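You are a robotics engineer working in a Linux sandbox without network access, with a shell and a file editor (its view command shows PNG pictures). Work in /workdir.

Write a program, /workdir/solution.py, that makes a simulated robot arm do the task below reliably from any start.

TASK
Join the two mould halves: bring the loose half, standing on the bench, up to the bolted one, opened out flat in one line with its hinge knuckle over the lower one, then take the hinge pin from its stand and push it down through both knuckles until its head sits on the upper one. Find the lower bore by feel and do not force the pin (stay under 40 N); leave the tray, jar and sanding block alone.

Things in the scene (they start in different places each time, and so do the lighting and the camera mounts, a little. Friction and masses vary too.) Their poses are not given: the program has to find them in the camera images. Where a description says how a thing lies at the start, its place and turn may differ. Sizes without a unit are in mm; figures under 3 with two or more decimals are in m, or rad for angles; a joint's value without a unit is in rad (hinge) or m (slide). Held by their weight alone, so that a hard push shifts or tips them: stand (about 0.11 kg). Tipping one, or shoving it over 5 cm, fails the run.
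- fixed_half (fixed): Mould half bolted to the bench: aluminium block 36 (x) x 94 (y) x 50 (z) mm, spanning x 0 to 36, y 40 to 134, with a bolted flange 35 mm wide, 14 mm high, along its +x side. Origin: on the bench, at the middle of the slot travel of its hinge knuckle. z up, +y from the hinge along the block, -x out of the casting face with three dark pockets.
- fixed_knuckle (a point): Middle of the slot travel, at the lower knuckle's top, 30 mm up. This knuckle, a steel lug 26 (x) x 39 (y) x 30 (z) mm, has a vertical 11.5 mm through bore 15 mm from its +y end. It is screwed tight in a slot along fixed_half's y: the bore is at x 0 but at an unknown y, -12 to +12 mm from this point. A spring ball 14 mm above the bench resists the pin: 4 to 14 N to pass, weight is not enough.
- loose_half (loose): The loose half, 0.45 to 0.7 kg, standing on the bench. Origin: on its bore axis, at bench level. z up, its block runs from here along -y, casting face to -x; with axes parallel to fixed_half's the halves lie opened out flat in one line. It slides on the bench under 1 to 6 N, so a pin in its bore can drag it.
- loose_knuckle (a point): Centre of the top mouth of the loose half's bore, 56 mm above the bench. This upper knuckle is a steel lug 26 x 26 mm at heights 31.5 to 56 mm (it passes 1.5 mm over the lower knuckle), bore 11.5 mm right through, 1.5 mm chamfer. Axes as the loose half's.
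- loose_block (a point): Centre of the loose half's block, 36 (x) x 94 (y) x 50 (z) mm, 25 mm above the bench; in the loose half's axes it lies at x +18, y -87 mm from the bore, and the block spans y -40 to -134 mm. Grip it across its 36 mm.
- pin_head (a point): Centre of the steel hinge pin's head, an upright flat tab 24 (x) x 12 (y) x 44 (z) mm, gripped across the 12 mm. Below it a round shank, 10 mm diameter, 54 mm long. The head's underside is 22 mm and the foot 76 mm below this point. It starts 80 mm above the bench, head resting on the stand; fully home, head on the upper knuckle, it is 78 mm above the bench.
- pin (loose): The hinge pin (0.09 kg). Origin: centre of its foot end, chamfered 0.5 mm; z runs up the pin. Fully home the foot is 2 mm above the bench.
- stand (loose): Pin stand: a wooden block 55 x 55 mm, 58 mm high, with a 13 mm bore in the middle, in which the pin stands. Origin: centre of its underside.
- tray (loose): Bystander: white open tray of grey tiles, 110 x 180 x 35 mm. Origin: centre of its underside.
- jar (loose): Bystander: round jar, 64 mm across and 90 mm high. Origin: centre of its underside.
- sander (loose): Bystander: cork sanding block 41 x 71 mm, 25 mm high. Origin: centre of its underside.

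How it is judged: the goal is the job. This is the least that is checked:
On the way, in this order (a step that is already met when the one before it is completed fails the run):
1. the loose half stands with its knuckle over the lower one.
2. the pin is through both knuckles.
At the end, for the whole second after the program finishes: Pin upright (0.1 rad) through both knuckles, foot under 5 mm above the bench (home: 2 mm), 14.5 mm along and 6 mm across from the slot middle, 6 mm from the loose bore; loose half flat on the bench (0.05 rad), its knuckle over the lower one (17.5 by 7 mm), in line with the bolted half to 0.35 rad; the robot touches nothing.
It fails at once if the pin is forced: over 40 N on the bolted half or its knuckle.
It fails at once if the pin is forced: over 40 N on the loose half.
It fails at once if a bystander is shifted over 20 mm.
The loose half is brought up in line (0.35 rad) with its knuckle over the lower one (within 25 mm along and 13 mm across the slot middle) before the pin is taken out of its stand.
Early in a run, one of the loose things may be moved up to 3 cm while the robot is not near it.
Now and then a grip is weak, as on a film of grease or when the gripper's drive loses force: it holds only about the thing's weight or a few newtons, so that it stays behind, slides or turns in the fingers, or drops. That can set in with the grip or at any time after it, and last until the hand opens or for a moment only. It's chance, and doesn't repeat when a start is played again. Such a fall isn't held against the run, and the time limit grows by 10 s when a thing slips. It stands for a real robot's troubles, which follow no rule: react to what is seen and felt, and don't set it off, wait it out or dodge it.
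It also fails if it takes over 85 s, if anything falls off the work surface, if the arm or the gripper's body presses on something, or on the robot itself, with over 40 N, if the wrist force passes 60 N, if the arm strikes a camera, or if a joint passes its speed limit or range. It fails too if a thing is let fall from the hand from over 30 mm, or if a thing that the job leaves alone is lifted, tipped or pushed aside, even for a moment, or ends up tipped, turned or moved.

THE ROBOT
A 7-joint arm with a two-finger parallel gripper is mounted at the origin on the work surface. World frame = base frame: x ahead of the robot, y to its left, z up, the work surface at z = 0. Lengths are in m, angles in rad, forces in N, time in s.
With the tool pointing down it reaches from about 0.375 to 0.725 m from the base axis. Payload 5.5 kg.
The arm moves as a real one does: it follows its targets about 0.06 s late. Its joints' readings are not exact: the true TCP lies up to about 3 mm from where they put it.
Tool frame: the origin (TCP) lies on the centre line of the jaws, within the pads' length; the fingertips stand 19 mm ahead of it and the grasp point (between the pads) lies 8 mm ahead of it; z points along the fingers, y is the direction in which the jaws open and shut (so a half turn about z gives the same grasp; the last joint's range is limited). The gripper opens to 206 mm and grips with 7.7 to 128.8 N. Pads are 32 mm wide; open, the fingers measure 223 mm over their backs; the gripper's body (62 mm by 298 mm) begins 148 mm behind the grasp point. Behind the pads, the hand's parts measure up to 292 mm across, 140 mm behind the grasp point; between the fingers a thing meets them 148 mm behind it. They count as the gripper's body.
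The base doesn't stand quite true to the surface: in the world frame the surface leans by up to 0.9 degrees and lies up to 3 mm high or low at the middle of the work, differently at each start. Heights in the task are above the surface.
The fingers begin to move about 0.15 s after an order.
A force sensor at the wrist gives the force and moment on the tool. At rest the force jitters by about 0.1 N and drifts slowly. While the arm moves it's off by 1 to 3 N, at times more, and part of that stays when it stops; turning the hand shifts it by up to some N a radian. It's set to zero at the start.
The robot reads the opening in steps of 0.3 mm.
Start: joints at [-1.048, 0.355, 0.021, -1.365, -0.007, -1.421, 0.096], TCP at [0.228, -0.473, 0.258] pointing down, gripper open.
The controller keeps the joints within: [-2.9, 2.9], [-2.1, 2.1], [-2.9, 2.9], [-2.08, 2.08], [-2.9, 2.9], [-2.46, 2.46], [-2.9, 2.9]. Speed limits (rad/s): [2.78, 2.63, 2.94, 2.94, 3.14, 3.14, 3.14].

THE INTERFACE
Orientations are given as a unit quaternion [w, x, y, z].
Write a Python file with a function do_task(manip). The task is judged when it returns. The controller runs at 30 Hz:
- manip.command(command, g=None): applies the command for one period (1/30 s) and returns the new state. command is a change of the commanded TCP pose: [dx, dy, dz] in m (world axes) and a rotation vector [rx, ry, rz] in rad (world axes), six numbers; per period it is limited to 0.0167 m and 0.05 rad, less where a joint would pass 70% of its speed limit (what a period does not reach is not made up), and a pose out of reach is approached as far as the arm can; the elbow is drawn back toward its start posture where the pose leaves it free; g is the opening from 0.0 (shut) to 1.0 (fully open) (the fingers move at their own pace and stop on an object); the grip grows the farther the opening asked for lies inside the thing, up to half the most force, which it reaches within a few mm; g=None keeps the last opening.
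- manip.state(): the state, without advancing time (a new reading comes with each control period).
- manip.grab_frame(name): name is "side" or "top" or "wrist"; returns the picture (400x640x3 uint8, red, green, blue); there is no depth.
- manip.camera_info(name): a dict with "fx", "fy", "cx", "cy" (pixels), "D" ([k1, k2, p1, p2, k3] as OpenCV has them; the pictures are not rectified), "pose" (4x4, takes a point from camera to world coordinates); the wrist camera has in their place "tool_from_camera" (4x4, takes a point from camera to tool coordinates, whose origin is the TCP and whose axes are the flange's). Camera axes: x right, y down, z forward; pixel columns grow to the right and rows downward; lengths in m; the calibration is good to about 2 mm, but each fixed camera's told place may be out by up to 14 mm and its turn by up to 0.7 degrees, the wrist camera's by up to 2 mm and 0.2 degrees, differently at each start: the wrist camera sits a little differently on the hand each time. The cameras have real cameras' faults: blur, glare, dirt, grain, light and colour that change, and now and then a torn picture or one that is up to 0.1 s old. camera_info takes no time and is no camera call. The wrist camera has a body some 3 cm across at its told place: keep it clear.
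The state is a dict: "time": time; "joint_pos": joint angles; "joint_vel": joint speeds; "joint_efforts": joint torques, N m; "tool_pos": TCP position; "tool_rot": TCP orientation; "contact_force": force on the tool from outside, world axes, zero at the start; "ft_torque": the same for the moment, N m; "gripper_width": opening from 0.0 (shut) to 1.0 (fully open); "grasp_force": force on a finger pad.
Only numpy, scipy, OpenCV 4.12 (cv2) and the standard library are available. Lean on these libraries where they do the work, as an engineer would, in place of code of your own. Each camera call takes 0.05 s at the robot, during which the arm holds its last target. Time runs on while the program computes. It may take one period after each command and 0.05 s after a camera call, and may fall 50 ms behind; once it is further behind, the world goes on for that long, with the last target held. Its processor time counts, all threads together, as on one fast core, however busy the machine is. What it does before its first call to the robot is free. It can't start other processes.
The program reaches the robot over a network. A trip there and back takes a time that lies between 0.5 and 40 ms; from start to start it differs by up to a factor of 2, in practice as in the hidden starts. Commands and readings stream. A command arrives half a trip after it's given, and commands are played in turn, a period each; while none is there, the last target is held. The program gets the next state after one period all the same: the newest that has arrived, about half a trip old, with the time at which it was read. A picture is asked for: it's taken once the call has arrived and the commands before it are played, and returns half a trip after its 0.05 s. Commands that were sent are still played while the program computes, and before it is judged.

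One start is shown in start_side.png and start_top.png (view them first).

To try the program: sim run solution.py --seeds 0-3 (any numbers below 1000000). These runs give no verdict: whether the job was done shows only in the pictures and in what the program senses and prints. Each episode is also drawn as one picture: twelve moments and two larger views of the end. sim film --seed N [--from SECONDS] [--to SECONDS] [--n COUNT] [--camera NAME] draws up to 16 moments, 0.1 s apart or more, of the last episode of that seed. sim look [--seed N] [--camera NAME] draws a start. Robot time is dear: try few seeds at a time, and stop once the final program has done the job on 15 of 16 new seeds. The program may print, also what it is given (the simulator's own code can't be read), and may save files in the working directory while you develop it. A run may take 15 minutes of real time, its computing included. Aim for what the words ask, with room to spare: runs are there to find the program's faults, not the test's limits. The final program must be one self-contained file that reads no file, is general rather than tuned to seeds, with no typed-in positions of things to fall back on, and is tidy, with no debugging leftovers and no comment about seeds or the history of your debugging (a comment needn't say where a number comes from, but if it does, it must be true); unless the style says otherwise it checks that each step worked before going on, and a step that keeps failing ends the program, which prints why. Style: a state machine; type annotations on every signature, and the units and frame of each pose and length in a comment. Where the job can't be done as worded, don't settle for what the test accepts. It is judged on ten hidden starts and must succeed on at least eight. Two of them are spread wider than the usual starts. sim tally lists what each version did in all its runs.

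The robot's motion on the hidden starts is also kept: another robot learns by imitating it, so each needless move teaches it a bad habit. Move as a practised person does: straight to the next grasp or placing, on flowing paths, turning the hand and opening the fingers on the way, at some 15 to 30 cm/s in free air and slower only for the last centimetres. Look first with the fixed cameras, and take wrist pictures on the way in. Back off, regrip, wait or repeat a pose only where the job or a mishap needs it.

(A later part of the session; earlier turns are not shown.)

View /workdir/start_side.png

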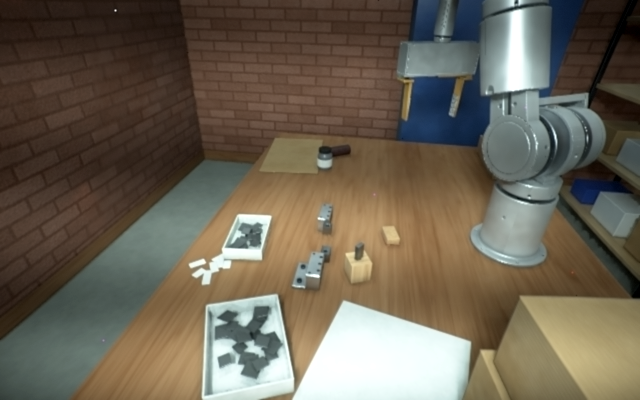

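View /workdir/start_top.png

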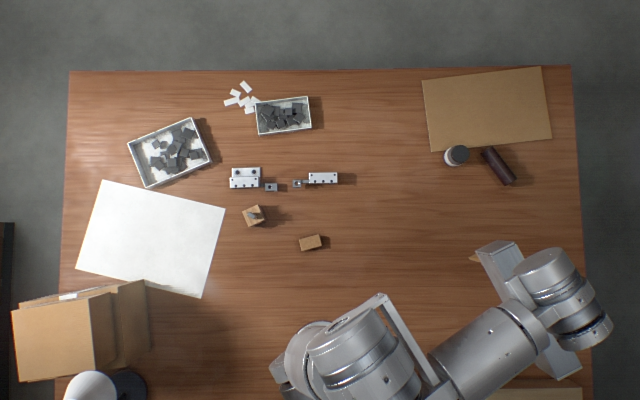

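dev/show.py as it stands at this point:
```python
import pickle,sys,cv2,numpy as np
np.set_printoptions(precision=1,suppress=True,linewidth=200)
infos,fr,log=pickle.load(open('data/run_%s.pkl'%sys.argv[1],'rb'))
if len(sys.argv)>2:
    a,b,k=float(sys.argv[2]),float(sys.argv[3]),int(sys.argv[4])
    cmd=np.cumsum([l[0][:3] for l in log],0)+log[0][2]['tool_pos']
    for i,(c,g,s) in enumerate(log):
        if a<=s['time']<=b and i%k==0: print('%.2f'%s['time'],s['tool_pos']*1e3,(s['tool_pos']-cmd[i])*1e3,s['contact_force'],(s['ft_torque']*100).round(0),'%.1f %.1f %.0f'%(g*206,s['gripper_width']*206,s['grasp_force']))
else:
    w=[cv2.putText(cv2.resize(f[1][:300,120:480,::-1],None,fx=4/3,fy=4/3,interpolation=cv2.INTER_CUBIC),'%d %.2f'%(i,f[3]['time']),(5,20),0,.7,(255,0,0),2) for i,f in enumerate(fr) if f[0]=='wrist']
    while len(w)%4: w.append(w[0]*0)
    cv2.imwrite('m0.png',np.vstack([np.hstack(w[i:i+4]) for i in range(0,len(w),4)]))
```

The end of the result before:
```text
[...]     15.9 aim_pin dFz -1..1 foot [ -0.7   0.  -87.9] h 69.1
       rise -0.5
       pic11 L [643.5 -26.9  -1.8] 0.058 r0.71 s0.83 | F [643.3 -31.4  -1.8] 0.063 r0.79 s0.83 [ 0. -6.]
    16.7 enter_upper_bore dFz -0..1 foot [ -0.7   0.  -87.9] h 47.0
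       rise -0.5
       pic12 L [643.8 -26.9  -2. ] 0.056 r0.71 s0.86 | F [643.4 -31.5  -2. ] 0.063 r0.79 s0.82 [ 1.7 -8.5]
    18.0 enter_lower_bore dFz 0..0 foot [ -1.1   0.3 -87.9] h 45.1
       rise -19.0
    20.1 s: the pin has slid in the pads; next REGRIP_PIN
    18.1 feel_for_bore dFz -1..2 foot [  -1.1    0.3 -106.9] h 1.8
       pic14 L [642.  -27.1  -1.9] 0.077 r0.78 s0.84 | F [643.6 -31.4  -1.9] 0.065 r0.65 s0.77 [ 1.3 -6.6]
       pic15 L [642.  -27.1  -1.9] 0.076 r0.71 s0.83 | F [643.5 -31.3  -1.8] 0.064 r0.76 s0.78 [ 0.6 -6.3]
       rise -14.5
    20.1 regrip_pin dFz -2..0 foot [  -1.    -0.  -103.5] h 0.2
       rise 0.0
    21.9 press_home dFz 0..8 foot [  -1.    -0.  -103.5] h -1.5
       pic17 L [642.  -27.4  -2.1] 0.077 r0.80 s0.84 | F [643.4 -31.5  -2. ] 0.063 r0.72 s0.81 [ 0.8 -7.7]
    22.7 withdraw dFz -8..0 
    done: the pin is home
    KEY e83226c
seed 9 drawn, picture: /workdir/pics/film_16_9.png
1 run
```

```bash
cd /workdir/dev && python3 show.py e83226c; python3 show.py e83226c 12.4 14.8 1; python3 show.py e83226c 21.5 23.2 2
```

View /workdir/dev/m0.png

```text
12.40 [345.  311.2 107.8] [ 0.4 -1.9  6.3] [-0.2  1.5 -0.4] [-1.  1. -0.] 40.0 40.1 0
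12.43 [344.8 311.1 104.8] [ 0.2 -2.1  5.6] [-0.3  1.2 -0.4] [-2.  1. -0.] 40.0 40.1 0
12.47 [344.7 311.  101.9] [ 0.1 -2.2  4.9] [-0.6  1.6 -0.6] [-3.  0.  0.] 40.0 40.1 0
12.50 [344.6 310.9  99.3] [ 0.  -2.2  4.1] [-0.1  1.1 -0.9] [-3.  1.  0.] 40.0 40.1 0
12.53 [344.6 310.9  97. ] [-0.  -2.2  3.3] [-0.   0.8 -1. ] [-3. -0. -0.] 40.0 40.1 0
12.57 [344.6 310.9  95.1] [-0.  -2.2  2.6] [-0.2  1.  -0.5] [-2.  0. -0.] 40.0 40.1 0
12.60 [344.6 311.   93.5] [ 0.  -2.1  1.9] [ 0.1  1.2 -1.2] [-3. -1. -0.] 40.0 40.1 0
12.63 [344.7 311.1  92.3] [ 0.1 -2.   1.2] [ 0.1  1.2 -1.1] [-2.  0. -0.] 40.0 40.1 0
12.67 [344.8 311.2  91.4] [ 0.2 -1.9  0.7] [ 0.1  1.1 -0.7] [-2. -0.  0.] 40.0 40.1 0
12.70 [344.9 311.4  90.8] [ 0.3 -1.7  0.4] [ 0.1  0.8 -0.6] [-3.  0. -1.] 40.0 40.1 0
12.73 [345.  311.6  90.5] [ 0.4 -1.5  0.1] [ 0.   0.6 -0.7] [-2. -1. -1.] 40.0 40.1 0
12.77 [345.1 311.8  90.4] [ 0.4 -1.3  0. ] [ 0.1  0.8 -0.3] [-1. -2. -0.] 40.0 40.1 0
12.80 [345.1 312.   90.3] [ 0.5 -1.1 -0. ] [-0.3  1.1 -0.2] [-1. -2. -0.] 8.0 40.1 0
12.92 [345.  312.4  90.2] [ 0.4 -0.8 -0.1] [-0.   0.9  0. ] [-2. -0. -0.] 8.0 40.1 0
12.95 [345.  312.4  90.2] [ 0.4 -0.7 -0.1] [-0.2  0.9 -0.1] [-3. -0. -0.] 8.0 39.6 0
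12.98 [345.  312.4  90.2] [ 0.4 -0.7 -0.1] [-0.2  0.8 -0.1] [-3. -1.  0.] 8.0 35.8 0
13.02 [344.9 312.4  90.2] [ 0.3 -0.7 -0.2] [0.2 0.7 0. ] [-3. -0. -1.] 8.0 29.7 0
13.05 [344.9 312.5  90.1] [ 0.3 -0.6 -0.2] [-0.2  0.9  0.1] [-3. -2. -0.] 8.0 22.2 0
13.08 [344.7 312.5  90. ] [ 0.1 -0.6 -0.3] [-0.1  1.2  0.2] [-1. -1. -0.] 8.0 15.2 0
13.12 [344.5 312.5  89.9] [-0.1 -0.6 -0.4] [-1.4 -1.2  4.6] [-13.  -8.   1.] 8.0 11.8 38
13.15 [344.5 312.5  89.8] [-0.1 -0.6 -0.5] [ 2.5 -0.6 12.2] [-45. -87.   0.] 8.0 11.8 64
13.18 [344.5 312.5  89.8] [-0.1 -0.6 -0.7] [ 1.2 -0.5 16.3] [-44. -31.   0.] 8.0 11.8 64
13.22 [344.6 312.5  89.8] [-0.  -0.6 -1. ] [-1.1 -0.5 19.8] [-37.  37.   1.] 8.0 11.8 64
13.25 [344.6 312.5  89.8] [-0.  -0.6 -1.5] [-2.3 -1.5 23.2] [-66.  69.   2.] 8.0 11.8 64
13.28 [344.6 312.5  89.8] [-0.  -0.6 -2.4] [-3.2 -1.9 21.5] [-84. 107.   3.] 8.0 11.8 64
13.32 [344.7 312.6  89.9] [ 0.  -0.5 -3.6] [-0.6 -0.7  6. ] [-45.  20.  -0.] 8.0 11.8 64
13.35 [344.7 312.8  90.1] [ 0.1 -0.3 -5.1] [-0.4  0.6 -1.5] [-5.  1. -0.] 8.0 11.8 64
13.38 [344.8 313.   90.5] [ 0.2 -0.1 -6.8] [ 0.6  1.9 -1.9] [ 11. -10.   1.] 8.0 11.8 64
13.42 [344.4 312.6  91.3] [-0.2 -0.6 -8.7] [ 0.5  2.  -2.2] [ 10. -10.  -0.] 8.0 11.8 64
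13.45 [343.4 311.4  92.6] [ -1.2  -1.8 -10.5] [-0.1  1.3 -2.7] [-0. -2. -0.] 8.0 11.8 64
13.48 [342.5 310.2  94.7] [ -2.1  -3.  -12. ] [-1.   1.3 -3.3] [-8.  5. -1.] 8.0 11.8 64
13.52 [341.9 309.4  97.6] [ -2.7  -3.7 -13.1] [-0.4  0.5 -2.6] [-7.  7. -0.] 8.0 11.8 64
13.55 [341.9 309.2 101.4] [ -2.7  -3.9 -13.7] [-0.6  1.2 -2.4] [-5.  5. -0.] 8.0 11.8 64
13.58 [342.3 309.5 105.8] [ -2.3  -3.7 -13.9] [-0.6  1.2 -2.8] [-7.  3. -0.] 8.0 11.8 64
13.62 [343.  310.1 110.8] [ -1.6  -3.  -13.8] [ 0.3  1.1 -1.9] [-4. -1. -0.] 8.0 11.8 64
13.65 [343.7 310.8 116.1] [ -0.9  -2.3 -13.5] [ 0.8  1.1 -1.4] [-1. -3. -1.] 8.0 11.8 64
13.68 [344.3 311.5 121.5] [ -0.3  -1.6 -13.2] [-0.1  1.  -1. ] [-15.  14.  -0.] 8.0 11.8 64
13.72 [344.7 312.  126.9] [  0.1  -1.2 -12.8] [ 0.5  1.  -0.4] [-4.  2. -0.] 8.0 11.8 64
13.75 [344.9 312.3 132.3] [  0.3  -0.9 -12.3] [ 0.4  1.6 -1.2] [-5.  3.  0.] 8.0 11.8 64
13.78 [345.1 312.4 137.6] [  0.4  -0.7 -11.6] [-0.1  1.1 -0.6] [-8.  5. -0.] 8.0 11.8 64
13.82 [345.1 312.6 142.7] [  0.5  -0.6 -10.9] [-0.4  1.6 -1.1] [-7.  6. -1.] 8.0 11.8 64
13.85 [345.2 312.7 147.7] [ 0.6 -0.4 -9.9] [ 0.3  1.  -0.8] [-3. -0. -1.] 8.0 11.8 64
13.88 [345.4 312.9 152.3] [ 0.8 -0.3 -8.8] [0.1 1.2 0.2] [-2.  0. -0.] 8.0 11.8 64
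13.92 [345.5 313.1 156.7] [ 0.9 -0.1 -7.6] [-0.   0.2 -0.2] [-3. -1.  0.] 8.0 11.8 64
13.95 [345.7 313.2 160.7] [ 1.1  0.1 -6.2] [0.  1.2 0.5] [-1. -0.  0.] 8.0 11.8 64
13.98 [345.8 313.3 164.2] [ 1.1  0.3 -4.9] [0.5 0.9 0.4] [-2. -1. -0.] 8.0 11.8 64
14.02 [345.9 313.3 167.2] [ 0.9  0.7 -3.6] [-0.6  1.3  0.7] [-2. -0.  1.] 8.0 11.8 64
14.05 [346.  313.3 169.7] [ 0.5  1.2 -2.4] [-0.1  1.5  0.3] [-1.  1. -1.] 8.0 11.8 64
14.08 [346.2 313.1 171.6] [-0.2  2.  -1.4] [-0.6  2.   0.6] [ 2.  3. -0.] 8.0 11.8 64
14.12 [346.4 312.7 172.9] [-1.3  3.1 -0.6] [-0.6  2.2  0.2] [ 4.  5. -1.] 8.0 11.8 64
14.15 [346.9 311.9 173.8] [-2.5  4.2 -0. ] [-0.8  2.1  0.2] [ 7.  7. -1.] 8.0 11.8 64
14.18 [347.6 310.7 174.2] [-4.   5.5  0.3] [-0.9  2.2 -0.5] [10.  9. -1.] 8.0 11.8 64
14.22 [348.7 308.9 174.3] [-5.6  6.8  0.4] [-1.3  2.  -0.8] [ 8. 11.  0.] 8.0 11.8 64
14.25 [350.3 306.7 174.3] [-7.2  8.3  0.4] [-1.8  2.2 -1.2] [10. 13. -1.] 8.0 11.8 64
14.28 [352.5 304.  174.3] [-8.8  9.8  0.4] [-1.3  2.4 -1.3] [10. 12. -1.] 8.0 11.8 64
14.32 [355.2 300.8 174.3] [-10.4  11.4   0.4] [-1.4  2.9 -0.8] [11. 12. -1.] 8.0 11.8 64
14.35 [358.4 297.1 174.4] [-11.9  13.    0.5] [-0.6  2.4 -1.4] [ 9. 12. -0.] 8.0 11.8 64
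14.38 [362.1 292.9 174.6] [-13.2  14.6   0.7] [-0.6  1.9 -2.3] [ 9. 13. -0.] 8.0 11.8 64
14.42 [366.4 288.2 174.9] [-14.3  16.1   1. ] [-0.6  2.8 -1.5] [12. 16. -0.] 8.0 11.8 64
14.45 [371.3 283.  175.3] [-15.1  17.2   1.4] [-1.1  2.4 -0.2] [12. 14.  0.] 8.0 11.8 64
14.48 [376.8 277.1 175.8] [-15.4  18.    1.9] [-1.2  2.7 -0.9] [ 9. 12. -0.] 12.1 11.8 64
14.52 [382.7 270.6 176.1] [-15.4  18.2   2.2] [-0.1  2.7 -2.2] [7. 8. 0.] 8.0 11.8 64
14.55 [389.  263.6 176.4] [-15.2  18.    2.5] [ 0.9  2.4 -0.5] [ 3.  6. -0.] 8.0 11.8 64
14.58 [395.4 256.4 176.6] [-14.7  17.6   2.6] [ 0.3  0.6 -0.5] [-0.  3. -0.] 8.0 11.8 64
14.62 [401.8 249.  176.7] [-14.2  16.9   2.7] [ 0.4  1.  -1.1] [-2.  1.  0.] 8.0 11.8 64
14.65 [408.2 241.7 176.7] [-13.8  16.3   2.8] [ 0.4  0.7 -0.1] [-8. -3. -0.] 8.0 12.0 13
14.68 [414.4 234.6 176.7] [-13.6  16.    2.8] [-0.1  0.6 -0.8] [-5. -2.  0.] 8.0 11.8 64
14.72 [420.4 227.6 176.6] [-13.5  15.8   2.7] [ 0.2  0.8 -1. ] [-5.  0. -0.] 8.0 11.8 64
14.75 [426.4 220.7 176.6] [-13.4  15.6   2.7] [-0.1  1.  -1.3] [ 1.  2. -1.] 8.0 11.8 64
14.78 [432.4 213.8 176.6] [-13.4  15.4   2.7] [ 0.6  1.4 -1.2] [-1.  1.  0.] 8.0 11.8 64
21.55 [642.3 -28.3 101. ] [ 0.3 -1.7 -0.5] [-0.4  1.7 -0.2] [-5. -0. -1.] 8.0 40.1 0
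21.62 [642.4 -28.1 101.1] [ 0.4 -1.5 -0.5] [-0.4  1.8 -0.4] [-3. -0. -1.] 8.0 40.1 0
21.68 [642.5 -27.8 101.4] [ 0.6 -1.2 -0.2] [-0.3  1.6 -0.5] [-4.  1. -2.] 8.0 32.9 0
21.75 [642.7 -27.7 101.7] [ 0.8 -1.1  0.1] [-0.2  1.7 -0.1] [-4. -1. -1.] 8.0 18.2 0
21.82 [642.7 -27.6 101.8] [ 0.8 -1.   0.3] [ 0.5  2.6 -1.7] [ 34. -29.  -2.] 8.0 11.8 65
21.97 [642.7 -27.5 101.8] [ 0.8 -0.9  0.5] [ 0.4  2.1 -1.7] [  1. -27.  -1.] 8.0 11.8 64
22.03 [642.7 -27.5 101.8] [ 0.8 -0.9  1.1] [ 0.3  1.9 -1.4] [ 11. -20.  -2.] 8.0 11.8 64
22.10 [642.8 -27.6 101.7] [ 0.9 -1.   1.6] [-0.9  3.   0.1] [38. 25. -0.] 8.0 11.8 64
22.17 [642.8 -27.7 101.3] [ 0.9 -1.1  1.8] [-1.   2.9  0.2] [42. 20. -1.] 8.0 11.8 64
22.23 [642.8 -27.7 100.9] [ 0.9 -1.1  2. ] [-1.   3.2 -0. ] [45. 22. -1.] 8.0 11.8 64
22.30 [642.8 -27.7 100.6] [ 0.9 -1.1  2.1] [-1.2  3.1 -0.1] [45. 33. -1.] 8.0 11.8 64
22.37 [642.8 -27.6 100.3] [ 0.9 -1.   2.1] [-1.6  2.7  1.6] [30. 54. -1.] 8.0 11.8 64
22.43 [642.8 -27.6 100.2] [ 0.9 -1.   2.2] [-2.5  3.1  5.1] [43. 82. -0.] 8.0 11.8 64
22.50 [642.9 -27.6 100.2] [ 1.  -1.   2.2] [-3.2  3.5  5.3] [ 44. 106.  -0.] 8.0 11.8 64
22.57 [643.  -27.6 100.1] [ 1.  -1.   2.3] [-3.3  3.4  5.9] [ 50. 109.   1.] 8.0 11.8 64
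22.71 [643.  -27.6 100.1] [ 1.1 -1.   0.5] [-3.7  2.7  5.8] [ 36. 125.   0.] 40.0 11.8 64
22.77 [643.1 -27.6 100.1] [ 1.1 -1.   0.5] [-0.9  1.7 -0.2] [-2.  7. -1.] 40.0 14.7 0
22.84 [643.1 -27.8 100.1] [ 1.2 -1.2  0.5] [-0.4  1.6  0.1] [-1.  0. -0.] 40.0 27.6 0
22.91 [643.1 -27.8 100.1] [ 1.2 -1.2  0.3] [-0.4  1.4 -0.2] [-2.  0. -0.] 40.0 36.9 0
22.98 [643.1 -27.8 100. ] [ 1.2 -1.2 -0.8] [-0.3  1.8 -0.3] [-4.  1. -0.] 40.0 39.3 0
23.04 [643.  -27.7 100. ] [ 1.1 -1.1 -3.5] [ 0.1  1.6 -0.1] [-3. -7. -1.] 40.0 39.9 0
23.11 [641.4 -27.6 100.5] [-0.5 -1.  -7.7] [-0.7  1.1 -1. ] [-3.  0. -1.] 40.0 39.9 0
23.18 [640.  -27.7 103.2] [ -2.   -1.1 -11.7] [-1.6  1.1 -1.5] [-3.  4. -1.] 40.0 39.9 0
```

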